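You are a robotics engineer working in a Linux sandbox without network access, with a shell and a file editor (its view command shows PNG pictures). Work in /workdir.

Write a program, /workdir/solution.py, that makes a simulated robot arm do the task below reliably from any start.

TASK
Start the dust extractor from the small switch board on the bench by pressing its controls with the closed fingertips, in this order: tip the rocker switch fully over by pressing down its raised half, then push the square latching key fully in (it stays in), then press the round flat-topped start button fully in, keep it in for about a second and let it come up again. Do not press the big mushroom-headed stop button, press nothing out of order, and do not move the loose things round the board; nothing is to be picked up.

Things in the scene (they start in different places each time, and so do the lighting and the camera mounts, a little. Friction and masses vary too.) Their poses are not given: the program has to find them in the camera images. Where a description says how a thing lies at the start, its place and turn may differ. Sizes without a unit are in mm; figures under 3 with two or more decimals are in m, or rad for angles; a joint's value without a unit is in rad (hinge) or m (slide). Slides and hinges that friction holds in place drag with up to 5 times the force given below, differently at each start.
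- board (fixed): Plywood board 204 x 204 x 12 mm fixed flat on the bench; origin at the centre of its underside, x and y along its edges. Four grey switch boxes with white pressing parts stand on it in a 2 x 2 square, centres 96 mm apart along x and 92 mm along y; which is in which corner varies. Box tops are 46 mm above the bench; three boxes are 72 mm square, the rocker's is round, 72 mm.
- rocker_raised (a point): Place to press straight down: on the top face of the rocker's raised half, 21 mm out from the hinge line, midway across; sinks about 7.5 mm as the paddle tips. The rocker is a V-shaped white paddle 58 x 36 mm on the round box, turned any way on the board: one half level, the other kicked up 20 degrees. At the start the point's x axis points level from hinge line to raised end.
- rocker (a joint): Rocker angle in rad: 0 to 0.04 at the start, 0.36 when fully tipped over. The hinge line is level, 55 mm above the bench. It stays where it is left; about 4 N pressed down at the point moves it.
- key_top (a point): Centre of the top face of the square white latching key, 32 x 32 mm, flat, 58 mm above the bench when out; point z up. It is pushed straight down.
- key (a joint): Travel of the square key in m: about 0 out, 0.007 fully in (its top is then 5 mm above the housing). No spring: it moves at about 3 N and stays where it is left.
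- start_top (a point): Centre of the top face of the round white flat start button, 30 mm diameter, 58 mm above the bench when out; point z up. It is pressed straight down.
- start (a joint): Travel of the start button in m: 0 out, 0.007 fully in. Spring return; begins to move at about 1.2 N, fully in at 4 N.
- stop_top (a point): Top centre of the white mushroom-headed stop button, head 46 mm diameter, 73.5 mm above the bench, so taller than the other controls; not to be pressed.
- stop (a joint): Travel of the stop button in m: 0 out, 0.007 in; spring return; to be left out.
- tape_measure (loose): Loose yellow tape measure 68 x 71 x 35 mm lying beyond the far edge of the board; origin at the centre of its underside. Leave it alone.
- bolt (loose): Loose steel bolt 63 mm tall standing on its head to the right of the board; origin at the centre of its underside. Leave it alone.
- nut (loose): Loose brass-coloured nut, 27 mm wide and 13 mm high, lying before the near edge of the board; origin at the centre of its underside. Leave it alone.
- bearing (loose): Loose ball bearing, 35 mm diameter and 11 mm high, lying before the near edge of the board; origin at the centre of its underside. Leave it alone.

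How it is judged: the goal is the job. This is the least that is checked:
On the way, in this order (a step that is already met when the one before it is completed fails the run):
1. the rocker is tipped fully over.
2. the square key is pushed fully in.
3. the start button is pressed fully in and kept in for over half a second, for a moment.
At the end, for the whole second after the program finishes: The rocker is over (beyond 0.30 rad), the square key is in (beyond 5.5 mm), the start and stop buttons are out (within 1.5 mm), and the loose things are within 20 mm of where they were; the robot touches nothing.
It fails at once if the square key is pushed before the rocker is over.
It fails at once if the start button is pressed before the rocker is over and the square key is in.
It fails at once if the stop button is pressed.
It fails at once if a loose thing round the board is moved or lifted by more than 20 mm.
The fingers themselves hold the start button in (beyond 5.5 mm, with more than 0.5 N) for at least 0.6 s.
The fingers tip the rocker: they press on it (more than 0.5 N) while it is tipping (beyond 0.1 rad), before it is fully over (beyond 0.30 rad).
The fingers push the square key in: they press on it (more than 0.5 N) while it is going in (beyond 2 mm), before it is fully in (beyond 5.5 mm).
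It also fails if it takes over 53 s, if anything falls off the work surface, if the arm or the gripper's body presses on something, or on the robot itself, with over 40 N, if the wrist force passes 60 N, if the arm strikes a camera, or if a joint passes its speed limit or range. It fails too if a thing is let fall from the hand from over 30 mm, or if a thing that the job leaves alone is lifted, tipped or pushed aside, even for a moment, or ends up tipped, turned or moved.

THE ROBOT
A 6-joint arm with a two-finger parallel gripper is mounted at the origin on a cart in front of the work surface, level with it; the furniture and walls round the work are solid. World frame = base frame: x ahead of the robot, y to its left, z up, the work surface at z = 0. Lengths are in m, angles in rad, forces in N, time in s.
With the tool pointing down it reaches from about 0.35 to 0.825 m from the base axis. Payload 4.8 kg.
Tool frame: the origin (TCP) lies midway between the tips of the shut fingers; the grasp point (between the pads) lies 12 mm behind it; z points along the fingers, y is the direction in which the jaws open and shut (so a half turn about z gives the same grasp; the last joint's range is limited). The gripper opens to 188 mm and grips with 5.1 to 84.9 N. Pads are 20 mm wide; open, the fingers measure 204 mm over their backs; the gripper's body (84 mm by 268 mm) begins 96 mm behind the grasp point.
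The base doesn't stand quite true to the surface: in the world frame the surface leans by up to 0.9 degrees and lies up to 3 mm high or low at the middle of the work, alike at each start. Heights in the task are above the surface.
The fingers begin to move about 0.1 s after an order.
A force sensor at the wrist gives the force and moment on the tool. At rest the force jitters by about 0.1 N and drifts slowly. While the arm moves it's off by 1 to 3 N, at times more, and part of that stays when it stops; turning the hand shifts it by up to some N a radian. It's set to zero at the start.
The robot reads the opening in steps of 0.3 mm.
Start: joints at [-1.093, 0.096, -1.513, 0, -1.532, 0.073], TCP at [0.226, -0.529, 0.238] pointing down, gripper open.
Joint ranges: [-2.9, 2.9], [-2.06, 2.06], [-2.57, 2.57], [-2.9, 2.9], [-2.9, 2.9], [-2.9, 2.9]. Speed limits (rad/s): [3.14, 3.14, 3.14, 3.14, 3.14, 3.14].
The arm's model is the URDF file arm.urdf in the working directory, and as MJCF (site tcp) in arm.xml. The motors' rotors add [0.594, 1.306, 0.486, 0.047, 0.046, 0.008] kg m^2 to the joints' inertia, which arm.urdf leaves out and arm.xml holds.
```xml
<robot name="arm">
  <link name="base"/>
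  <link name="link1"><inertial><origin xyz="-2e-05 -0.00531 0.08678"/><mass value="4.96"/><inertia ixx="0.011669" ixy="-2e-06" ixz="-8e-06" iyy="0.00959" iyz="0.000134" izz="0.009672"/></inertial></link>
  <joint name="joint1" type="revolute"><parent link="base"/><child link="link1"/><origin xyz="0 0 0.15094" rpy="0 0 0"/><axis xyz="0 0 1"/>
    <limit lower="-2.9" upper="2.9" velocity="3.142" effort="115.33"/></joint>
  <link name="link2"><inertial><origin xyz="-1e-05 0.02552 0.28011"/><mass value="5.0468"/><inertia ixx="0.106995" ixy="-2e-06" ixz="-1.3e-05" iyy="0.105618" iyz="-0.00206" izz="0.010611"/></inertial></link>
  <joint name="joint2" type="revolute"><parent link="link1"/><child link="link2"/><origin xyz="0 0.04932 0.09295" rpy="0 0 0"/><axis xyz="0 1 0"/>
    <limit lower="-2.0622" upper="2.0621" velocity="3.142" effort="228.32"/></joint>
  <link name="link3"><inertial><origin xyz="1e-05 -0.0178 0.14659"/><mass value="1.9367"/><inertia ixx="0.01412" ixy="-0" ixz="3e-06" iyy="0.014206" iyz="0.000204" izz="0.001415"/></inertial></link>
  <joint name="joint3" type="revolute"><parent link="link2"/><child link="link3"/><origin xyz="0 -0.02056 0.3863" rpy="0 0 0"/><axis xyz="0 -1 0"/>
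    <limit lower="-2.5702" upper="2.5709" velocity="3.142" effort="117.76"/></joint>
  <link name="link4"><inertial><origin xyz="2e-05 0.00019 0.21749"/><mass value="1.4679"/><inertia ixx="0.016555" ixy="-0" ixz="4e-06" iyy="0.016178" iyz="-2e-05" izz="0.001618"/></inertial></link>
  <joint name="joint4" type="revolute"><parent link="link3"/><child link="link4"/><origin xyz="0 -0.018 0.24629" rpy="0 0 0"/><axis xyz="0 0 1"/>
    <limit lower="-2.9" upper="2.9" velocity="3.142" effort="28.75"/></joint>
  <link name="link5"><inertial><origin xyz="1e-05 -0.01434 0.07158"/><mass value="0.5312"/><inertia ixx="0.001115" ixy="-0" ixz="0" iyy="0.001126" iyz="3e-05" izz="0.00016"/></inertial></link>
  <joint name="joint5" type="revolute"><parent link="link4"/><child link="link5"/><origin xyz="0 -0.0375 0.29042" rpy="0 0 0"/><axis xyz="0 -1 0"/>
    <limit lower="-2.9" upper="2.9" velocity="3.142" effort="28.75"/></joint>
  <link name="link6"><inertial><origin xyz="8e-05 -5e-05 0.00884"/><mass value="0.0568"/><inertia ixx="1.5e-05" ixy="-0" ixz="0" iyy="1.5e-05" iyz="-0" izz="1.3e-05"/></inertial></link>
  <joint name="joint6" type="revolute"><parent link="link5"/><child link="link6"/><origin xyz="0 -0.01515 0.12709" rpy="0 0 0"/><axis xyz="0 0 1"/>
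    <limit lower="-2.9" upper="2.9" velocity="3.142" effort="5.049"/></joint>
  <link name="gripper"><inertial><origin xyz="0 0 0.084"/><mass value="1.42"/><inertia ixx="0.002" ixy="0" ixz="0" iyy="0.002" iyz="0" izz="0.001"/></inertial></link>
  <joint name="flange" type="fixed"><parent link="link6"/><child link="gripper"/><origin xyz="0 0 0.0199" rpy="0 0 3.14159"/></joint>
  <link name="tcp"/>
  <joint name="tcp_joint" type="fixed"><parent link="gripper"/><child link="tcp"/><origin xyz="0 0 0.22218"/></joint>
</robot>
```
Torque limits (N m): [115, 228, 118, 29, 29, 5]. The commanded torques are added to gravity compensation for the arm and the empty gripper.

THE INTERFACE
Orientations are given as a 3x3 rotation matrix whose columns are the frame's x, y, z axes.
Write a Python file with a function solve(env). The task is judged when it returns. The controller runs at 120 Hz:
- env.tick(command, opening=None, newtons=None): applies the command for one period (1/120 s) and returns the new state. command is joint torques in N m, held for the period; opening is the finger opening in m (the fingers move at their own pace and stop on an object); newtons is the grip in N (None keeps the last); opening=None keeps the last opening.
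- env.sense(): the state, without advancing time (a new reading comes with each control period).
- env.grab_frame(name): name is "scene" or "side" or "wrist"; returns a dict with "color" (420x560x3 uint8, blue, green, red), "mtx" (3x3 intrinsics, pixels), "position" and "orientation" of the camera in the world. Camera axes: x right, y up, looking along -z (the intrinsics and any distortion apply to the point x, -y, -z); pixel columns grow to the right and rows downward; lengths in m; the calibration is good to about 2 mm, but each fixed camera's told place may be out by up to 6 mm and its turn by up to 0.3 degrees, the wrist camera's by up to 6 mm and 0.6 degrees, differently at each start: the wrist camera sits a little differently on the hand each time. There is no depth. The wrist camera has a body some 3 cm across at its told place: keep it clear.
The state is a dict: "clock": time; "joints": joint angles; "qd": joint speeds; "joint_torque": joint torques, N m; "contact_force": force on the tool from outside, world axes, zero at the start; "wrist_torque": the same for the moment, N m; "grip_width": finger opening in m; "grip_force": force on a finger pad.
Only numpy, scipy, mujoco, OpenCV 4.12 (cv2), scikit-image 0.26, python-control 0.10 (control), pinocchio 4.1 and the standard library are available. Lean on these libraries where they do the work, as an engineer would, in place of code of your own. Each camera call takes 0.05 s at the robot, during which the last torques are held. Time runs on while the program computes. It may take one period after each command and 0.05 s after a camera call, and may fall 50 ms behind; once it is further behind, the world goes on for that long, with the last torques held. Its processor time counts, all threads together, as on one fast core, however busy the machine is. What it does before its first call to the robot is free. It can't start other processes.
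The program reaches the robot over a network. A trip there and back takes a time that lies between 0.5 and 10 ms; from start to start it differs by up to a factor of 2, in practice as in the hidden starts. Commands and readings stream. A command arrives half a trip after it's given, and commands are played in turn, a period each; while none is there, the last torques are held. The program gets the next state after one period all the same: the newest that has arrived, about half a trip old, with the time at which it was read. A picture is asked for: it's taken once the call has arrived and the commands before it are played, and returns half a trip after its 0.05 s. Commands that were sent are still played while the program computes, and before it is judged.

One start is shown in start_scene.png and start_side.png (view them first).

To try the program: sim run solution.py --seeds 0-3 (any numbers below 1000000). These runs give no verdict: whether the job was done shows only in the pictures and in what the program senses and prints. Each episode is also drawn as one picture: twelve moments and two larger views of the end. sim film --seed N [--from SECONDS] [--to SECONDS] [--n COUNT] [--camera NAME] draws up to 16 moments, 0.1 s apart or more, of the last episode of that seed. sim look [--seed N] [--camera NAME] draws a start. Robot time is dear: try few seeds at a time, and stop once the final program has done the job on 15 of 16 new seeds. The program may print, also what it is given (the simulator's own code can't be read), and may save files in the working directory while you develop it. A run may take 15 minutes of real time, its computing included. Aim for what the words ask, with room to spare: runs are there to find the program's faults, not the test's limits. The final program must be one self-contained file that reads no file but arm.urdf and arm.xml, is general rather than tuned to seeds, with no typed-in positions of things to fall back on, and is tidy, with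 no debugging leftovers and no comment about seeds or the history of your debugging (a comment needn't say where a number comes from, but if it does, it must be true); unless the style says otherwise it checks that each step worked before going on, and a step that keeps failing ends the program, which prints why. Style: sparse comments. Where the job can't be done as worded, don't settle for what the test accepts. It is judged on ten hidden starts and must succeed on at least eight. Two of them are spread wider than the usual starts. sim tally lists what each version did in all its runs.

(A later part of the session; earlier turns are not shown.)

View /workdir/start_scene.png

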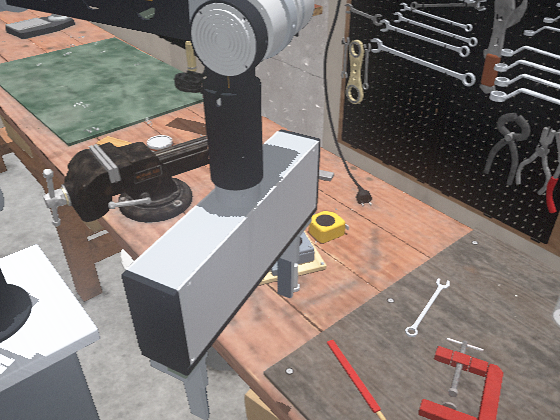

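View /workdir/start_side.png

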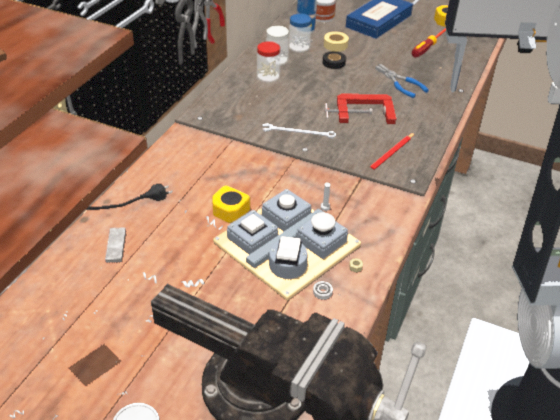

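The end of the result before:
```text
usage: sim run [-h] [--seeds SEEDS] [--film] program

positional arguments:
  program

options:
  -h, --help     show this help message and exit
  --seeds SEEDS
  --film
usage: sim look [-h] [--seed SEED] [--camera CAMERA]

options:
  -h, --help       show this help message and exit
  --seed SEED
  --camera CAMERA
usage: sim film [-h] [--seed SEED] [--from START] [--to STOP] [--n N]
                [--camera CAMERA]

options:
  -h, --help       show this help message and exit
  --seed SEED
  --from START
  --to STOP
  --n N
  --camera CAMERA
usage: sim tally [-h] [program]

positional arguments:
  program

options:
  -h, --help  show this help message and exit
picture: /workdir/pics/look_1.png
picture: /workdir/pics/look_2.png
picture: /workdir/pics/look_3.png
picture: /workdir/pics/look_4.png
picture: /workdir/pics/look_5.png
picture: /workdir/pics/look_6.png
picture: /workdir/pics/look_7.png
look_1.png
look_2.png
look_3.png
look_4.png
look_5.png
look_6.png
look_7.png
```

```bash
cd /workdir; python3 -c "
import cv2,numpy as np
a=[cv2.imread(f'pics/look_{i}.png') for i in range(1,8)]
print([x.shape for x in a])
cv2.imwrite('m.png',np.vstack([np.hstack(a[1:4]),np.hstack(a[4:7])]))"
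```

View /workdir/m.png

View /workdir/pics/look_1.png

```text
[(420, 560, 3), (420, 560, 3), (420, 560, 3), (420, 560, 3), (420, 560, 3), (420, 560, 3), (420, 560, 3)]
```

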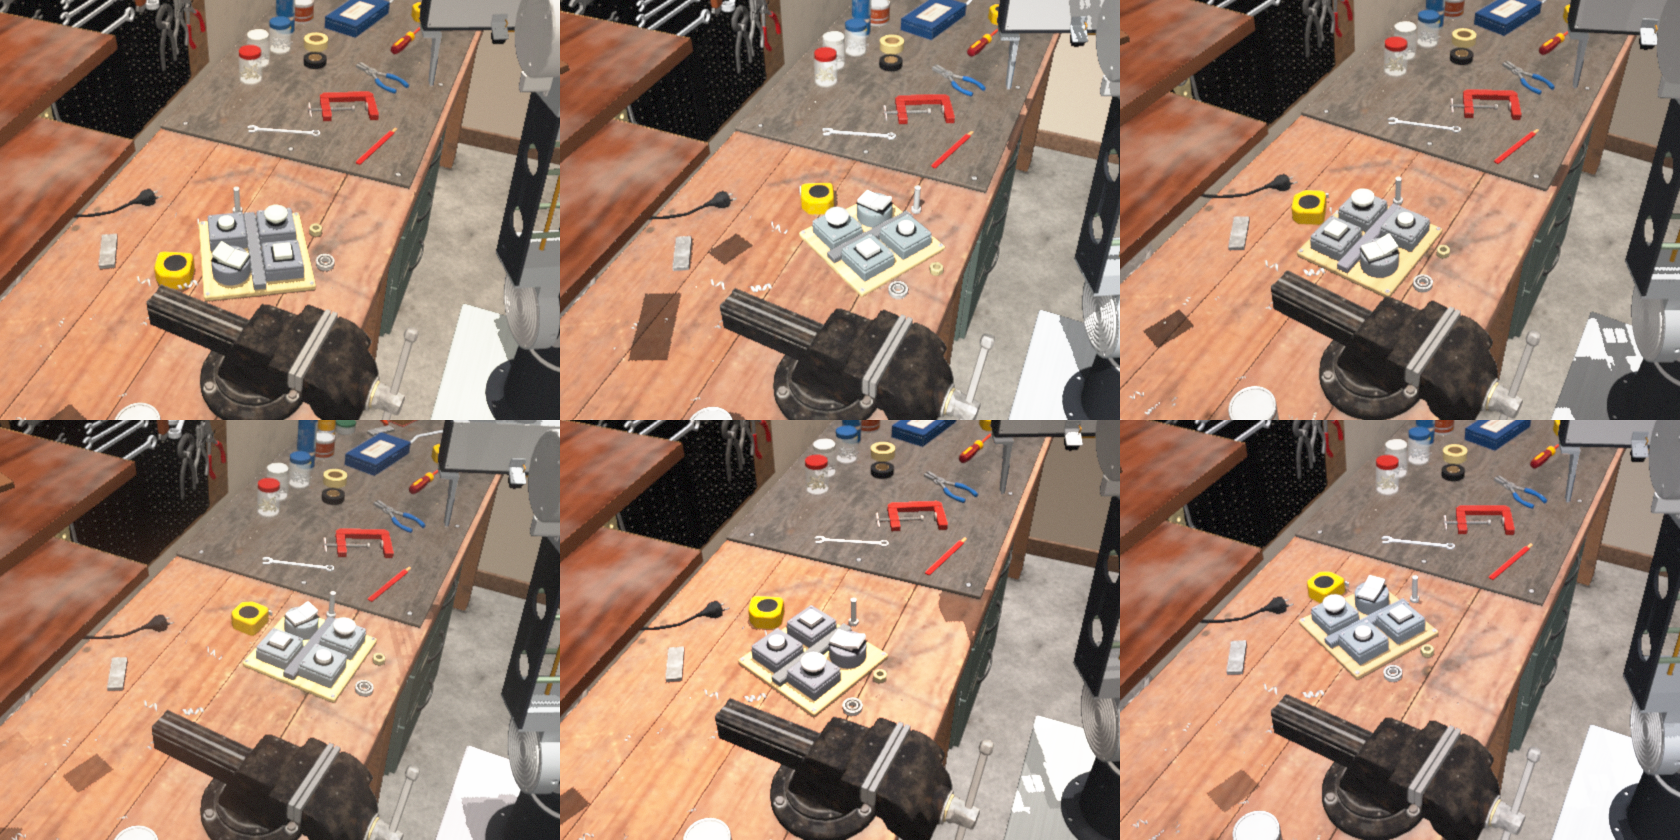

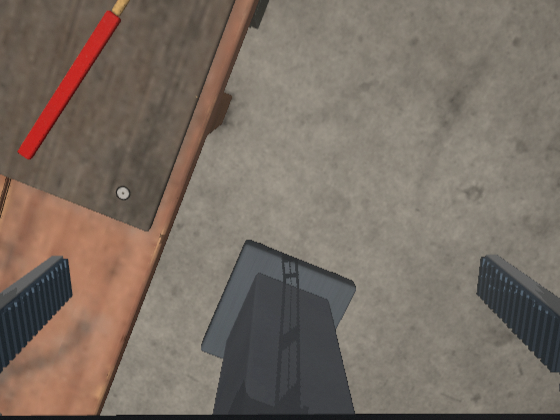

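```bash
cd /workdir; mkdir -p d; cat > p0.py <<'E'
import numpy as np, pickle
np.set_printoptions(precision=4,suppress=True)
def solve(env):
    s=env.sense(); print(s)
    out={}
    for n in ('scene','side','wrist'):
        f=env.grab_frame(n); out[n]=f
        print(n,{k:v for k,v in f.items() if k!='color'})
    pickle.dump((s,out),open('d/p0.pkl','wb'))
E
sim run p0.py --seeds 0; python3 -c "
import mujoco,pickle,numpy as np
np.set_printoptions(precision=4,suppress=True)
s,o=pickle.load(open('d/p0.pkl','rb'))
m=mujoco.MjModel.from_xml_path('arm.xml');d=mujoco.MjData(m);d.qpos[:]=s['joints'];mujoco.mj_forward(m,d)
R=d.site_xmat[0].reshape(3,3);p=d.site_xpos[0];print(p,R)
print(R.T@(o['wrist']['position']-p),R.T@o['wrist']['orientation'])
f=o['side']
for u,v in [(288,243),(255,250),(310,245),(310,230),(250,240),(160,290),(330,325),(140,145),(130,45)]:
  for z in (0,.05,.15):
    r=f['orientation']@(np.linalg.inv(f['mtx'])@[u,v,1]*[1,-1,-1]);print(u,v,f['position']+r*(z-f['position'][2])/r[2])
"
```

```text
seed 0: ran (1.46 s)
  peaks (forces smoothed over 0.04 s; joint_speed as a share of its limit): {'wrist_N': 4.42, 'joint_speed': 0.02}
  printed:
    {'clock': 0.0, 'joints': array([-1.0941,  0.1006, -1.519 ,  0.0044, -1.5282,  0.0732]), 'qd': array([ 0.0011, -0.0007, -0.0023, -0.001 , -0.0019, -0.0001]), 'joint_torque': array([  0.0828, -22.287 ,  19.5368,  -1.2673,  -0.0155,   0.009 ]), 'contact_force': array([0., 0., 0.]), 'wrist_torque': array([-0.    , -0.0005,  0.0003]), 'grip_force': 0.0, 'grip_width': 0.188298}
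    scene {'mtx': array([[525.6455,   0.    , 279.8998],
           [  0.    , 525.6455, 211.5069],
           [  0.    ,   0.    ,   1.    ]]), 'position': array([-0.0099, -0.9064,  0.7042]), 'orientation': array([[ 0.7837,  0.3803, -0.4911],
           [-0.6202,  0.4373, -0.6512],
           [-0.0329,  0.8149,  0.5786]])}
    side {'mtx': array([[699.8838,   0.    , 276.2231],
           [  0.    , 699.8838, 208.9135],
           [  0.    ,   0.    ,   1.    ]]), 'position': array([0.1251, 0.7256, 0.9408]), 'orientation': array([[-0.9184,  0.2528, -0.3044],
           [-0.3956, -0.6009,  0.6946],
           [-0.0073,  0.7583,  0.6518]])}
    wrist {'mtx': array([[467.8252,   0.    , 273.6137],
           [  0.    , 467.8252, 207.0754],
           [  0.    ,   0.    ,   1.    ]]), 'position': array([ 0.2636, -0.6052,  0.4335]), 'orientation': array([[-0.9194,  0.3798,  0.102 ],
           [-0.3932, -0.8847, -0.2504],
           [-0.0048, -0.2704,  0.9627]])}
1 run
[ 0.227  -0.5272  0.2327] [[ 0.3924 -0.9198  0.0011]
 [-0.9198 -0.3924  0.0075]
 [-0.0065 -0.004  -1.    ]]
[ 0.0848 -0.0039 -0.2014] [[ 0.0009  0.9645  0.2641]
 [ 1.     -0.0011  0.0006]
 [ 0.0009  0.2641 -0.9645]]
288 243 [ 0.5029 -0.192   0.    ]
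288 243 [ 0.4829 -0.1433  0.05  ]
288 243 [ 0.4427 -0.0457  0.15  ]
255 250 [ 0.5541 -0.1492  0.    ]
255 250 [ 0.5313 -0.1027  0.05  ]
255 250 [ 0.4857 -0.0097  0.15  ]
310 245 [ 0.4614 -0.2034  0.    ]
310 245 [ 0.4435 -0.1541  0.05  ]
310 245 [ 0.4078 -0.0553  0.15  ]
310 230 [ 0.477  -0.2438 -0.    ]
310 230 [ 0.4583 -0.1922  0.05  ]
310 230 [ 0.4209 -0.0892  0.15  ]
250 240 [ 0.5749 -0.171   0.    ]
250 240 [ 0.551  -0.1233  0.05  ]
250 240 [ 0.5032 -0.028   0.15  ]
160 290 [ 0.6699  0.0132 -0.    ]
160 290 [0.641 0.051 0.05 ]
160 290 [0.5831 0.1268 0.15  ]
330 325 [ 0.3572 -0.0303  0.    ]
330 325 [0.3448 0.0098 0.05  ]
330 325 [0.3202 0.0902 0.15  ]
140 145 [ 0.9447 -0.3629  0.    ]
140 145 [ 0.9011 -0.3051  0.05  ]
140 145 [ 0.814  -0.1894  0.15  ]
130 45 [ 1.2307 -0.7723  0.    ]
130 45 [ 1.1719 -0.6927  0.05  ]
130 45 [ 1.0544 -0.5335  0.15  ]
```

```bash
cd /workdir; cat > t.py <<'E'
import pickle,numpy as np,cv2
np.set_printoptions(precision=3,suppress=True)
s,o=pickle.load(open('d/p0.pkl','rb'))
def ray(f,u,v):
    r=f['orientation']@(np.linalg.inv(f['mtx'])@[u,v,1]*[1,-1,-1]);return f['position'],r/np.linalg.norm(r)
def tri(a,b):
    A=0;B=0
    for p,r in (ray(o['side'],*a),ray(o['scene'],*b)):
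        M=np.eye(3)-np.outer(r,r);A=A+M;B=B+M@p
    x=np.linalg.solve(A,B);return x,np.linalg.norm(M@(x-p))
print(tri((338,322),(118,178)),tri((299,385),(95,148)),tri((232,198),(326,219)),tri((418,350),(49,173)))
cv2.imwrite('m.png',cv2.resize(np.hstack([o['side']['color'],o['scene']['color']]),None,fx=1.6,fy=1.6))
E
python3 t.py
```

View /workdir/m.png

```text
(array([0.306, 0.067, 0.129]), np.float64(0.009946325408607194)) (array([0.314, 0.203, 0.143]), np.float64(0.01018916391353926)) (array([ 0.634, -0.231,  0.031]), np.float64(0.010938723984469337)) (array([0.182, 0.104, 0.172]), np.float64(0.007370557299933275))
```

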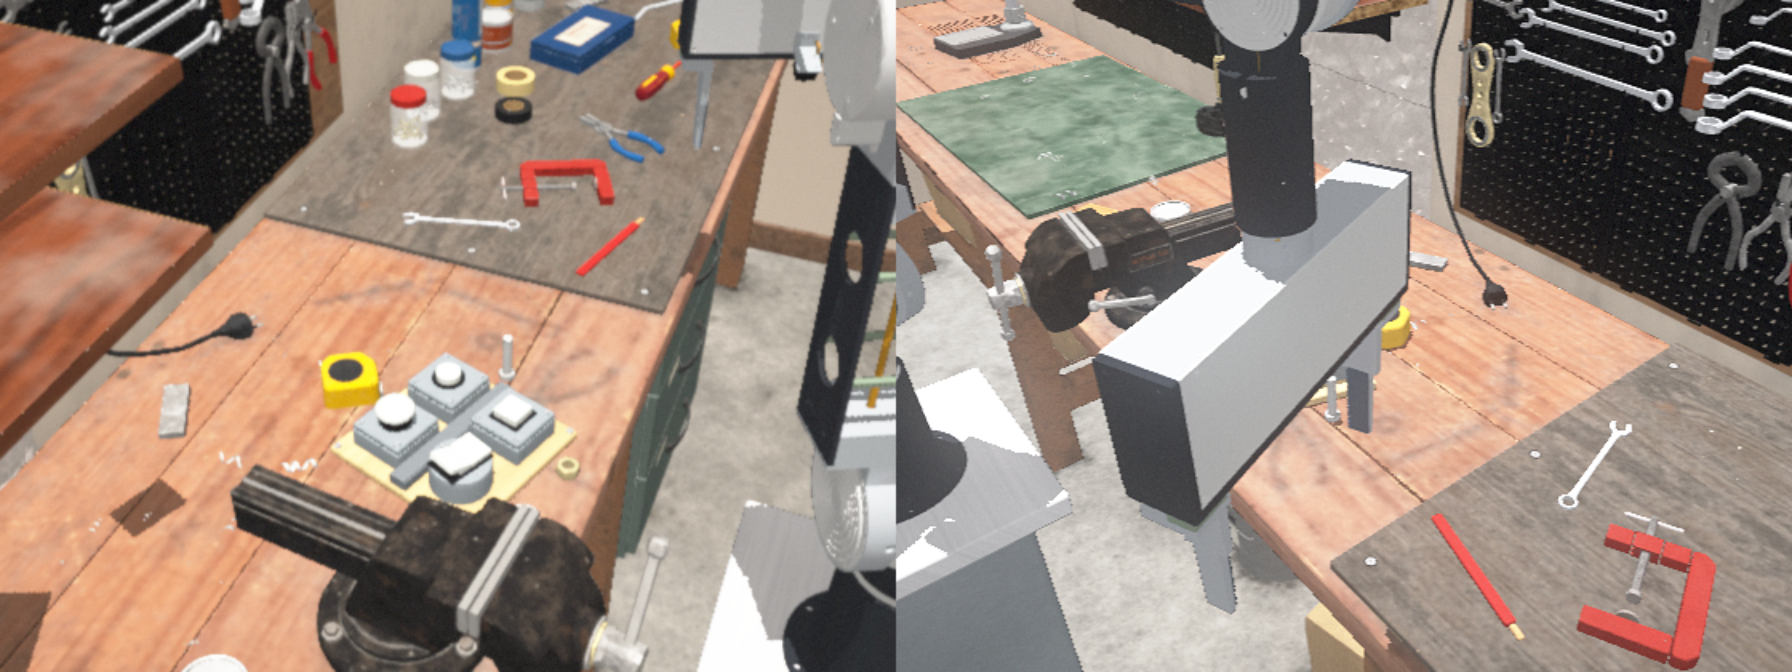

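```bash
cd /workdir; cat >> t.py <<'E'
for uv in [(280,16),(300,20),(325,10),(270,20)]: print(tri((146,141),uv),tri((132,42),uv))
E
python3 t.py
cat > arm_part.py <<'E'
import cv2
import mujoco
import numpy as np
from scipy.optimize import least_squares
from scipy.spatial.transform import Rotation

DT = 1 / 120


class Failure(Exception):
    pass


def hand_down(yaw):
    """Tool pointing down; at yaw 0 the wrist camera is on the robot's right."""
    return Rotation.from_euler("z", yaw).as_matrix() @ np.array([[0, -1, 0], [-1, 0, 0], [0, 0, -1.0]])


def smooth(s):
    return s ** 3 * (10 - 15 * s + 6 * s * s)


class Arm:
    """Computed-torque joint servo with straight-line tool moves."""

    KP, KD, KI = 500.0, 36.0, 2000.0
    TORQUE = 0.6 * np.array([115, 228, 118, 29, 29, 5])

    def __init__(self, env):
        self.model = mujoco.MjModel.from_xml_path("arm.xml")
        self.model.opt.gravity[:] = 0
        self.data = mujoco.MjData(self.model)
        self.env = env
        self.state = env.sense()
        self.q = np.array(self.state["joints"])
        self.qd = np.zeros(6)
        self.integral = np.zeros(6)
        self.opening = None
        self.target, self.rot = self.fk(self.q)
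        self.log = []

    def fk(self, q):
        self.data.qpos[:] = q
        mujoco.mj_kinematics(self.model, self.data)
        return self.data.site_xpos[0].copy(), self.data.site_xmat[0].reshape(3, 3).copy()

    def jacobian(self):
        jac = np.zeros((6, 6))
        mujoco.mj_comPos(self.model, self.data)
        mujoco.mj_jacSite(self.model, self.data, jac[:3], jac[3:], 0)
        return jac

    def ik(self, pos, rot):
        q = self.q.copy()
        for _ in range(2):
            p, r = self.fk(q)
            err = np.r_[pos - p, 0.5 * np.cross(r.T, rot.T).sum(0)]
            q += np.linalg.solve(self.jacobian(), err)
        return q

    def step(self, pos=None, rot=None):
        self.target = self.target if pos is None else np.array(pos)
        self.rot = self.rot if rot is None else rot
        q = self.ik(self.target, self.rot)
        qd = (q - self.q) / DT
        qdd = np.clip((qd - self.qd) / DT, -10, 10)
        err = self.q - self.state["joints"]
        self.integral += self.KI * err * DT
        self.data.qpos[:], self.data.qvel[:] = self.q, qd
        self.data.qacc[:] = qdd + self.KP * err + self.KD * (self.qd - self.state["qd"]) + self.integral
        mujoco.mj_inverse(self.model, self.data)
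        self.q, self.qd = q, qd
        torque = np.clip(self.data.qfrc_inverse, -self.TORQUE, self.TORQUE)
        self.state = self.env.tick(torque, opening=self.opening)
        self.log.append(np.r_[self.state['clock'], self.target, self.fk(self.state['joints'])[0], self.state['contact_force'], q, self.state['joints'], torque, self.state['qd']])

    def hold(self, seconds):
        for _ in range(round(seconds / DT)):
            self.step()

    def move(self, pos, rot=None, speed=0.25):
        p0, r0 = self.target, self.rot
        turn = Rotation.from_matrix((r0 if rot is None else rot) @ r0.T).as_rotvec()
        seconds = 0.4 + max(np.linalg.norm(pos - p0) / speed, np.linalg.norm(turn) / 0.9)
        for s in smooth(np.linspace(0, 1, round(seconds / DT))):
            self.step(p0 + s * (pos - p0), Rotation.from_rotvec(s * turn).as_matrix() @ r0)

E
cat arm_part.py - > p1.py <<'E'
import pickle,time
def solve(env):
    a=Arm(env); a.hold(.1)
    out=[('side',env.grab_frame('side'),a.state)]
    a.move(a.target+[0,0,.03])
    for p,y in [((.5,-.19,.26),0),((.5,-.17,.2),.7),((.5,-.17,.2),-.7),((.5,-.17,.2),0)]:
        a.move(np.array(p),hand_down(y)); a.hold(.4)
        out.append(('wrist',env.grab_frame('wrist'),a.state))
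    a.opening=0.; a.hold(2)
    out.append(('wrist',env.grab_frame('wrist'),a.state))
    out.append(('scene',env.grab_frame('scene'),a.state))
    a.move(a.target-[0,0,.06]);a.hold(.4)
    p=a.target.copy()
    for i in range(200): a.step(p-[0,0,.01*i*DT])
    a.hold(.5)
    pickle.dump((out,np.array(a.log)),open('d/s_%d.pkl'%(out[0][1]['position'][0]*1e6),'wb'))
E
sim run p1.py --seeds 0-1; ls d pics
```

```text
(array([0.306, 0.067, 0.129]), np.float64(0.009946325408607194)) (array([0.314, 0.203, 0.143]), np.float64(0.01018916391353926)) (array([ 0.634, -0.231,  0.031]), np.float64(0.010938723984469337)) (array([0.182, 0.104, 0.172]), np.float64(0.007370557299933275))
(array([0.671, 0.008, 0.368]), np.float64(0.03877522955229642)) (array([ 0.678, -0.046,  0.436]), np.float64(0.028795466696923577))
(array([ 0.695, -0.021,  0.353]), np.float64(0.047761552627622335)) (array([ 0.702, -0.075,  0.423]), np.float64(0.02265348475752275))
(array([ 0.722, -0.049,  0.353]), np.float64(0.07079587153057713)) (array([ 0.731, -0.103,  0.424]), np.float64(0.002719583109447897))
(array([0.659, 0.018, 0.368]), np.float64(0.029384568122004864)) (array([ 0.665, -0.035,  0.435]), np.float64(0.03691626245935871))
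seed 0: ran (15.54 s)
  peaks (forces smoothed over 0.04 s; joint_speed as a share of its limit): {'wrist_N': 4.65, 'joint_speed': 0.46}
seed 1: ran (15.53 s)
  peaks (forces smoothed over 0.04 s; joint_speed as a share of its limit): {'wrist_N': 4.66, 'joint_speed': 0.46}
seed 0 drawn, picture: /workdir/pics/film_3_0.png
seed 1 drawn, picture: /workdir/pics/film_3_1.png
2 run
d:
p0.pkl
s_125119.pkl
s_142820.pkl

pics:
film_3_0.png
film_3_1.png
look_1.png
look_2.png
look_3.png
look_4.png
look_5.png
look_6.png
look_7.png
```

```bash
cd /workdir; ls . d pics; cat > t2.py <<'E'
import pickle,glob,numpy as np,cv2
np.set_printoptions(precision=2,suppress=True,linewidth=200)
rows=[]
for f in sorted(glob.glob('d/s_*.pkl')):
    o,L=pickle.load(open(f,'rb'))
    im=[x[1]['color'] for x in o[1:]]
    rows+=[np.hstack(im[:3]),np.hstack(im[3:6])]
    print(f)
    for r in L[::40]: print('%.2f'%r[0],r[1:4],(r[4:7]-r[1:4])*1e3,r[7:10],(r[16:22]-r[10:16])*1e3,r[22:28])
cv2.imwrite('m.png',np.vstack(rows))
E
python3 t2.py
```

View /workdir/m.png

View /workdir/pics/film_3_0.png

```text
.:
arm.urdf
arm.xml
arm_part.py
d
m.png
p0.py
p1.py
pics
start_scene.png
start_side.png
t.py

d:
p0.pkl
s_125119.pkl
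s_142820.pkl

pics:
film_3_0.png
film_3_1.png
look_1.png
look_2.png
look_3.png
look_4.png
look_5.png
look_6.png
look_7.png
d/s_125119.pkl
0.01 [ 0.23 -0.53  0.23] [ 0.05 -0.08  0.07] [ 0.27 -0.47  0.54] [ 0.01 -0.06  0.07  0.01  0.18  0.02] [-0.07  0.01  0.11 -0.01  0.02  0.  ]
0.39 [ 0.23 -0.53  0.25] [ 1.48 -2.68 -3.74] [-0.83  0.06 -2.99] [-0.07  1.94 -4.84  0.32 13.35 -0.09] [  0.15 -10.94   7.01  -0.36  -1.03   0.  ]
0.72 [ 0.23 -0.53  0.26] [-0.03  0.04 -1.  ] [ 0.01  0.12 -3.87] [-0.19  2.3   0.61  0.29 -0.84 -0.36] [  0.95 -12.88   5.49  -0.25  -0.74   0.01]
1.06 [ 0.24 -0.51  0.26] [-0.4  -1.25  5.06] [-0.51  0.17 -2.94] [ -1.73   3.93  13.58   0.07 -10.99 -35.98] [  6.07 -12.98  -7.22   0.74  -0.74   0.27]
1.39 [ 0.29 -0.45  0.26] [-3.04  3.6   1.1 ] [-0.23  0.97 -3.79] [ -0.7    0.98   2.94   0.19 -15.64 -39.  ] [  7.09 -12.05  -5.96   0.85   0.72   0.51]
1.73 [ 0.36 -0.36  0.26] [-0.84  0.9  -0.04] [ 1.33  1.22 -3.84] [ -0.62  -0.34  -0.28   1.22  -2.96 -21.94] [ 6.17 -9.04 -5.68  0.67  0.78  0.62]
2.06 [ 0.44 -0.27  0.26] [0.99 1.27 0.18] [ 1.03 -0.49 -3.16] [  0.78 -10.64  -9.49   3.2   10.7    3.56] [ 3.8  14.27 -1.44  0.28  0.83  0.54]
2.39 [ 0.49 -0.21  0.26] [ 2.54  0.48 -2.1 ] [ 1.57 -0.24 -3.71] [-0.98 -5.51 -8.9   4.83 15.39 29.85] [ 3.29 10.16  5.43 -0.46  0.12  0.3 ]
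2.73 [ 0.5  -0.19  0.26] [ 5.03  0.24 -0.6 ] [ 1.74  0.02 -3.92] [-0.46 -1.19 -1.87  5.12 14.88 31.07] [ 3.59 10.68  5.48 -0.8  -1.04  0.12]
3.06 [ 0.5  -0.19  0.26] [ 1.17  1.33 -0.22] [ 1.98 -0.08 -3.44] [-0.51 -0.17 -0.1   5.08  2.19 30.56] [ 4.16 10.73  5.89 -1.09 -0.78 -0.06]
3.45 [ 0.5  -0.19  0.26] [ 0.32 -0.32  1.83] [ 0.92 -0.46 -2.8 ] [-1.01  0.37  3.87  0.87 -2.73 32.47] [ 4.81 13.49 -0.17 -0.75 -0.7  -0.28]
3.78 [ 0.5  -0.18  0.24] [-7.23  2.88  2.24] [ 0.29 -0.1  -2.17] [  0.94   7.73  11.64   0.95 -33.3   47.44] [ 4.43 -0.04 -6.05 -0.87  1.12 -0.59]
4.12 [ 0.5  -0.17  0.21] [-1.59  1.04 -0.91] [-0.21 -0.4  -3.34] [  0.46   6.77   5.05   0.99 -10.04  -3.52] [  4.12 -10.61  -5.52  -1.14   0.89  -0.46]
4.45 [ 0.5  -0.17  0.2 ] [-0.17 -0.08 -0.14] [-1.01  0.54 -3.63] [  0.05   0.65   0.34  -0.41  -0.72 -49.29] [  4.14 -10.64  -5.87  -1.     0.76  -0.12]
4.78 [ 0.5  -0.17  0.2 ] [-0.23 -0.77  0.02] [-1.29  0.34 -3.27] [  0.33   0.24   0.    -2.67  -0.15 -49.32] [  4.19 -11.2   -5.73  -0.8    0.78   0.17]
5.17 [ 0.5  -0.17  0.2 ] [-0.24 -0.77  0.  ] [-1.55 -0.53 -3.57] [  0.33   0.25  -0.02  -2.68  -0.16 -25.54] [  4.17 -11.47  -5.71  -0.62   0.77   0.29]
5.50 [ 0.5  -0.17  0.2 ] [-0.24 -0.77  0.  ] [-0.85 -0.04 -3.35] [  0.33   0.25  -0.01  -2.69  -0.15 -37.63] [  4.33 -12.11  -5.63  -0.4    0.78   0.55]
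5.83 [ 0.5  -0.17  0.2 ] [-0.24 -0.78  0.01] [ 1.65 -0.54 -3.58] [  0.32   0.25   0.    -2.68  -0.17 -31.92] [  4.28 -12.36  -5.7   -0.2    0.78   0.72]
6.17 [ 0.5  -0.17  0.2 ] [-0.24 -0.78  0.01] [ 1.97 -1.44 -2.66] [ 0.32  0.24 -0.01 -2.68 -0.16  7.12] [  4.32 -12.58  -5.57  -0.02   0.79   0.61]
6.50 [ 0.5  -0.17  0.2 ] [-0.25 -0.78  0.01] [ 2.   -2.25 -3.44] [ 0.32  0.25 -0.01 -2.69 -0.17 37.99] [  4.36 -13.21  -5.54   0.16   0.78   0.32]
6.83 [ 0.5  -0.17  0.2 ] [-0.43 -0.74  0.71] [ 2.58 -1.9  -3.39] [ 0.32 -1.09 -0.01 -2.69 -0.83 42.06] [ 4.31 -9.65 -6.44  0.42  0.91  0.07]
7.17 [ 0.5  -0.17  0.2 ] [ 0.34 -0.92 -0.08] [ 2.9  -1.82 -2.77] [ 0.34 -1.1  -1.5  -2.68  3.03 42.06] [ 4.27 -7.98 -5.76  0.6   0.74 -0.17]
7.56 [ 0.5  -0.17  0.2 ] [ 0.36 -0.93 -0.1 ] [ 3.08 -1.6  -3.34] [ 0.32 -1.08 -1.52 -2.68  3.12 29.97] [ 4.17 -6.66 -5.04  0.77  0.62 -0.35]
7.89 [ 0.5  -0.17  0.2 ] [ 0.36 -0.93 -0.1 ] [ 2.9  -0.46 -2.86] [ 0.32 -1.08 -1.52 -2.68  3.12 46.07] [ 4.05 -5.04 -4.51  0.96  0.49 -0.63]
8.22 [ 0.5  -0.17  0.2 ] [ 0.36 -0.93 -0.1 ] [ 0.98  0.14 -2.64] [  0.33  -1.1   -1.53  -2.68   3.12 -16.51] [ 4.12 -3.44 -3.77  1.16  0.35 -0.39]
8.56 [ 0.5  -0.17  0.2 ] [ 0.67  0.39 -0.29] [ 1.36  0.03 -3.16] [  0.31  -1.09  -1.53   1.02   3.14 -51.78] [ 3.28 -2.31 -2.8   0.9   0.22 -0.06]
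8.94 [ 0.5  -0.17  0.2 ] [ 0.67  0.38 -0.29] [ 0.91 -0.34 -3.3 ] [  0.31  -1.09  -1.52   1.     3.13 -41.77] [ 2.63 -1.18 -1.92  0.75  0.08  0.17]
9.28 [ 0.5  -0.17  0.2 ] [ 0.66  0.38 -0.29] [ 1.23 -0.09 -2.72] [ 0.3  -1.09 -1.53  1.01  3.11 -7.36] [ 2.15  0.46 -1.25  0.62 -0.05  0.17]
9.61 [ 0.5  -0.17  0.2 ] [ 0.64  0.39 -0.29] [ 1.48 -0.32 -3.31] [ 0.31 -1.09 -1.52  1.    3.06  3.41] [ 1.67  1.79 -0.4   0.47 -0.18  0.14]
9.94 [ 0.5  -0.17  0.2 ] [ 0.64  0.38 -0.29] [ 1.47 -0.3  -3.39] [ 0.31 -1.09 -1.52  1.01  3.05  3.4 ] [ 1.08  3.31  0.38  0.32 -0.3   0.12]
10.28 [ 0.5  -0.17  0.2 ] [ 0.64  0.39 -0.28] [ 1.42 -0.44 -3.21] [ 0.31 -1.09 -1.52  1.01  3.05  3.4 ] [ 0.53  4.91  1.18  0.18 -0.42  0.1 ]
10.61 [ 0.5  -0.17  0.2 ] [ 0.64  0.38 -0.29] [ 1.33 -0.43 -3.33] [ 0.31 -1.1  -1.52  1.    3.05  3.39] [ 0.04  5.92  2.14  0.03 -0.55  0.08]
11.05 [ 0.5  -0.17  0.2 ] [ 0.63  0.38 -0.29] [ 1.41 -0.31 -3.24] [ 0.3  -1.09 -1.53  1.    3.05  3.4 ] [-0.58  7.27  2.99 -0.14 -0.67  0.06]
11.38 [ 0.5  -0.17  0.17] [-7.55  2.44  3.45] [ 0.45 -0.57 -4.03] [  0.28   1.48   7.89   1.   -31.06   3.43] [-0.61 11.14 -5.27  0.08  1.62  0.05]
11.72 [ 0.5  -0.17  0.14] [-0.22  0.61  0.58] [ 1.53 -0.24 -2.99] [ 0.33 -0.17  1.03  1.01 -2.4   3.4 ] [-1.12 11.17 -5.95 -0.03  0.75  0.02]
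12.05 [ 0.5  -0.17  0.14] [-0.59  0.68  0.18] [ 1.53 -0.27 -3.44] [ 0.3  -0.15  0.29  0.98 -2.42  3.41] [-1.87 11.71 -5.88 -0.19  0.97  0.01]
12.38 [ 0.5  -0.17  0.14] [ 0.45  0.42 -0.1 ] [ 0.96  0.23 -3.  ] [ 0.31  0.05 -0.05  0.99  0.97  3.4 ] [-2.08 10.99 -5.58 -0.3   0.82 -0.01]
12.72 [ 0.5  -0.17  0.13] [ 0.16  0.49 -0.04] [ 1.36 -0.1  -3.38] [0.31 0.02 0.05 0.98 0.04 3.4 ] [-2.62 10.87 -5.84 -0.44  0.77 -0.03]
13.05 [ 0.5  -0.17  0.13] [ 0.12  0.5  -0.02] [ 1.65 -0.41 -3.08] [ 0.31 -0.01  0.05  0.99 -0.11  3.4 ] [-3.07 11.23 -5.81 -0.55  0.78 -0.05]
13.38 [ 0.5  -0.17  0.13] [ 0.08  0.51 -0.05] [ 1.21 -0.18 -3.41] [ 0.31 -0.01 -0.02  0.99 -0.12  3.4 ] [-3.46 10.59 -5.52 -0.69  0.8  -0.07]
13.72 [ 0.5  -0.17  0.12] [ 0.1   0.5  -0.03] [ 1.28 -0.1  -3.45] [ 0.31 -0.01  0.04  0.98 -0.12  3.4 ] [-4.   11.19 -5.83 -0.79  0.78 -0.09]
14.05 [ 0.5  -0.17  0.12] [-0.11  0.55  0.  ] [ 1.18  0.26 -3.08] [ 0.31 -0.03  0.07  0.97 -0.76  3.41] [-4.31 10.82 -5.66 -0.93  0.85 -0.11]
d/s_142820.pkl
0.01 [ 0.23 -0.53  0.23] [ 0.06 -0.08  0.08] [ 0.43 -0.53  0.08] [ 0.01 -0.07  0.08  0.02  0.16 -0.  ] [ 0.03 -0.13  0.12 -0.   -0.01 -0.  ]
0.39 [ 0.23 -0.53  0.25] [ 1.48 -2.69 -3.73] [-0.12  0.21 -3.01] [-0.07  1.94 -4.82  0.33 13.37 -0.1 ] [  0.09 -11.16   7.02  -0.38  -1.06   0.  ]
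0.72 [ 0.23 -0.53  0.26] [-0.03  0.04 -1.  ] [ 0.19  0.14 -4.55] [-0.21  2.22  0.53  0.3  -0.77 -0.38] [  0.97 -13.16   5.54  -0.27  -0.79   0.01]
1.06 [ 0.24 -0.51  0.26] [-0.37 -1.25  5.02] [-0.93 -0.83 -2.39] [ -1.72   4.02  13.59   0.09 -10.97 -35.98] [  6.28 -13.2   -7.2    0.76  -0.74   0.28]
1.39 [ 0.29 -0.45  0.26] [-3.03  3.6   1.08] [ 0.8   0.48 -3.56] [ -0.68   0.99   2.92   0.18 -15.6  -38.93] [  7.02 -11.6   -6.27   0.85   0.72   0.51]
1.73 [ 0.36 -0.36  0.26] [-0.83  0.92  0.  ] [-1.41 -0.11 -3.36] [ -0.56  -0.38  -0.25   1.21  -3.01 -21.93] [ 6.01 -9.53 -5.48  0.64  0.77  0.62]
2.06 [ 0.44 -0.27  0.26] [1.21 1.62 0.19] [-1.59  0.09 -3.06] [  1.53 -10.63  -9.46   3.28  10.67   4.28] [ 2.73 13.97 -1.3   0.1   0.81  0.53]
2.39 [ 0.49 -0.21  0.26] [ 2.54  0.47 -2.1 ] [ 0.62  1.03 -2.24] [-1.03 -5.54 -8.92  4.88 15.41 29.78] [ 3.24 10.24  5.4  -0.47  0.11  0.3 ]
2.73 [ 0.5  -0.19  0.26] [ 5.07  0.27 -0.63] [-0.58  0.01 -3.41] [-0.42 -1.11 -1.85  5.18 14.92 31.07] [ 3.8  10.16  5.71 -0.79 -1.03  0.12]
3.06 [ 0.5  -0.19  0.26] [ 1.17  1.37 -0.23] [-0.61 -0.04 -3.04] [-0.48 -0.19 -0.14  5.13  2.2  30.58] [ 4.03 10.71  5.89 -1.13 -0.78 -0.06]
3.45 [ 0.5  -0.19  0.26] [ 0.23 -0.09  1.83] [-0.72  0.08 -2.71] [-0.73  0.37  3.87  0.99 -3.14 32.51] [ 4.65 13.42 -0.15 -0.79 -0.67 -0.28]
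3.78 [ 0.5  -0.18  0.24] [-7.09  2.75  2.2 ] [ 0.26  1.2  -2.64] [  0.72   7.77  11.62   1.02 -32.81  47.45] [ 4.49  0.03 -5.96 -0.89  1.14 -0.59]
4.12 [ 0.5  -0.17  0.21] [-1.38  0.99 -0.87] [ 1.13  0.5  -2.73] [ 0.42  6.66  5.03  1.07 -9.41 -3.52] [  3.92 -10.91  -5.35  -1.2    0.89  -0.46]
4.45 [ 0.5  -0.17  0.2 ] [-0.37 -0.77 -0.08] [ 0.56  0.84 -3.23] [  0.4    0.7    0.26  -2.85  -0.79 -49.28] [  4.26 -11.14  -5.62  -0.92   0.76  -0.12]
4.78 [ 0.5  -0.17  0.2 ] [-0.2  -0.8   0.06] [ 0.72  1.03 -3.42] [  0.41   0.14  -0.03  -2.84  -0.04 -49.29] [  4.02 -11.01  -5.69  -0.73   0.77   0.17]
5.17 [ 0.5  -0.17  0.2 ] [-0.21 -0.8   0.06] [ 0.67  1.09 -2.73] [  0.42   0.14  -0.03  -2.85  -0.05 -25.51] [  3.97 -11.13  -5.86  -0.52   0.76   0.29]
5.50 [ 0.5  -0.17  0.2 ] [-0.21 -0.8   0.06] [ 0.3   0.08 -3.07] [  0.42   0.14  -0.03  -2.85  -0.06 -37.61] [  3.64 -11.1   -5.86  -0.36   0.76   0.55]
5.83 [ 0.5  -0.17  0.2 ] [-0.21 -0.8   0.06] [-0.17  0.25 -2.95] [  0.42   0.14  -0.03  -2.85  -0.05 -31.9 ] [  3.79 -11.3   -5.9   -0.12   0.75   0.73]
6.17 [ 0.5  -0.17  0.2 ] [-0.21 -0.79  0.06] [-1.22 -0.33 -3.04] [ 0.42  0.14 -0.04 -2.84 -0.06  7.05] [  3.75 -11.85  -5.79   0.06   0.74   0.61]
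6.50 [ 0.5  -0.17  0.2 ] [-0.21 -0.8   0.05] [-1.78 -0.28 -3.36] [ 0.42  0.14 -0.04 -2.85 -0.06 38.01] [  3.7  -11.84  -5.71   0.26   0.76   0.32]
6.83 [ 0.5  -0.17  0.2 ] [-0.21 -0.8   0.05] [-2.29  0.3  -3.07] [ 0.41  0.15 -0.03 -2.85 -0.06 42.09] [  3.79 -12.07  -5.81   0.46   0.74   0.07]
7.17 [ 0.5  -0.17  0.2 ] [-0.21 -0.8   0.06] [-2.24  0.25 -3.  ] [ 0.42  0.15 -0.03 -2.85 -0.07 42.09] [  3.69 -12.13  -5.85   0.66   0.73  -0.17]
7.55 [ 0.5  -0.17  0.2 ] [-0.21 -0.8   0.06] [-2.46 -0.21 -3.1 ] [ 0.42  0.14 -0.03 -2.84 -0.07 29.84] [  3.63 -12.47  -5.77   0.85   0.73  -0.35]
7.88 [ 0.5  -0.17  0.2 ] [-0.21 -0.8   0.05] [-1.38  0.2  -3.44] [ 0.41  0.15 -0.03 -2.86 -0.06 45.9 ] [  3.65 -12.73  -5.58   1.04   0.74  -0.63]
8.22 [ 0.5  -0.17  0.2 ] [ 0.01  0.17 -0.1 ] [-0.46  0.92 -4.29] [  0.43   0.16  -0.06  -0.15  -0.05 -16.51] [  3.15 -13.05  -5.5    0.9    0.74  -0.39]
8.55 [ 0.5  -0.17  0.2 ] [-0.08  0.54  0.55] [-0.39  0.24 -2.94] [  0.4   -1.14  -0.02   0.8   -0.71 -51.76] [  2.59 -10.23  -6.26   0.91   0.82  -0.06]
8.93 [ 0.5  -0.17  0.2 ] [ 0.33  0.43 -0.33] [-0.75 -0.05 -3.87] [  0.4   -1.17  -1.7    0.78   2.38 -41.73] [ 1.93 -9.51 -4.32  0.73  0.69  0.17]
9.27 [ 0.5  -0.17  0.2 ] [ 0.46  0.39 -0.33] [-0.46  0.31 -2.93] [ 0.4  -1.19 -1.71  0.78  2.78 -7.38] [ 1.32 -7.42 -4.42  0.62  0.69  0.17]
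9.60 [ 0.5  -0.17  0.2 ] [ 0.43  0.41 -0.37] [-0.47  0.22 -2.89] [ 0.41 -1.16 -1.76  0.79  2.73  3.37] [ 0.75 -6.24 -3.27  0.46  0.61  0.14]
9.93 [ 0.5  -0.17  0.2 ] [ 0.4   0.41 -0.39] [-0.6   0.31 -3.03] [ 0.39 -1.14 -1.78  0.79  2.7   3.37] [ 0.11 -4.75 -2.24  0.32  0.53  0.12]
10.27 [ 0.5  -0.17  0.2 ] [ 0.4   0.42 -0.4 ] [-0.54  0.1  -3.2 ] [ 0.4  -1.14 -1.8   0.8   2.7   3.36] [-0.48 -3.14 -1.21  0.17  0.46  0.1 ]
10.60 [ 0.5  -0.17  0.2 ] [ 0.41  0.41 -0.4 ] [-0.44  0.03 -3.08] [ 0.4  -1.13 -1.79  0.79  2.71  3.36] [-0.97 -1.71 -0.2   0.05  0.38  0.09]
11.04 [ 0.5  -0.17  0.2 ] [ 0.41  0.41 -0.39] [-0.53 -0.02 -3.12] [ 0.39 -1.14 -1.78  0.79  2.71  3.37] [-1.65 -0.33  0.9  -0.12  0.3   0.07]
11.38 [ 0.5  -0.17  0.17] [-2.46  1.12  2.98] [-0.36  0.53 -2.75] [  0.38  -3.14   2.58   0.79 -11.11   3.37] [-2.29 11.14 -5.51  0.09  1.06  0.05]
11.71 [ 0.5  -0.17  0.14] [0.81 0.3  0.58] [-0.49 -0.29 -3.07] [ 0.41 -0.82  0.36  0.76  1.19  3.37] [-2.92 11.22 -6.08 -0.02  0.75  0.03]
12.04 [ 0.5  -0.17  0.14] [0.53 0.36 0.03] [-0.36 -0.28 -3.28] [ 0.39 -0.2  -0.07  0.77  1.17  3.36] [-3.55 11.22 -5.85 -0.16  0.67  0.01]
12.38 [ 0.5  -0.17  0.14] [-0.28  0.58  0.  ] [-0.63 -0.26 -3.14] [ 0.4   0.07  0.16  0.78 -1.32  3.36] [-3.98 11.09 -5.92 -0.27  0.76 -0.01]
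12.71 [ 0.5  -0.17  0.13] [ 0.19  0.45 -0.  ] [-0.7   0.05 -2.27] [ 0.39 -0.04  0.03  0.77  0.12  3.37] [-4.47 11.13 -5.95 -0.38  0.78 -0.03]
13.04 [ 0.5  -0.17  0.13] [ 0.11  0.47 -0.01] [-0.59 -0.03 -2.61] [ 0.39 -0.01  0.05  0.77 -0.1   3.37] [-5.14 11.13 -5.86 -0.52  0.79 -0.05]
13.38 [ 0.5  -0.17  0.13] [-0.01 -0.01  0.  ] [-0.41  0.16 -2.81] [-0.52 -0.04  0.03  0.73  0.01  3.35] [-4.24 10.85 -5.58 -0.47  0.8  -0.07]
13.71 [ 0.5  -0.17  0.12] [-0.06 -0.24  0.01] [-0.51  0.24 -3.25] [-0.99 -0.06  0.03  0.78  0.07  3.35] [-3.31 11.08 -5.86 -0.41  0.78 -0.09]
14.04 [ 0.5  -0.17  0.12] [ 0.03 -0.28  0.07] [-0.4   0.08 -2.84] [-1.01 -0.1   0.1   0.76  0.24  3.36] [-2.35 10.89 -5.83 -0.35  0.76 -0.11]
```

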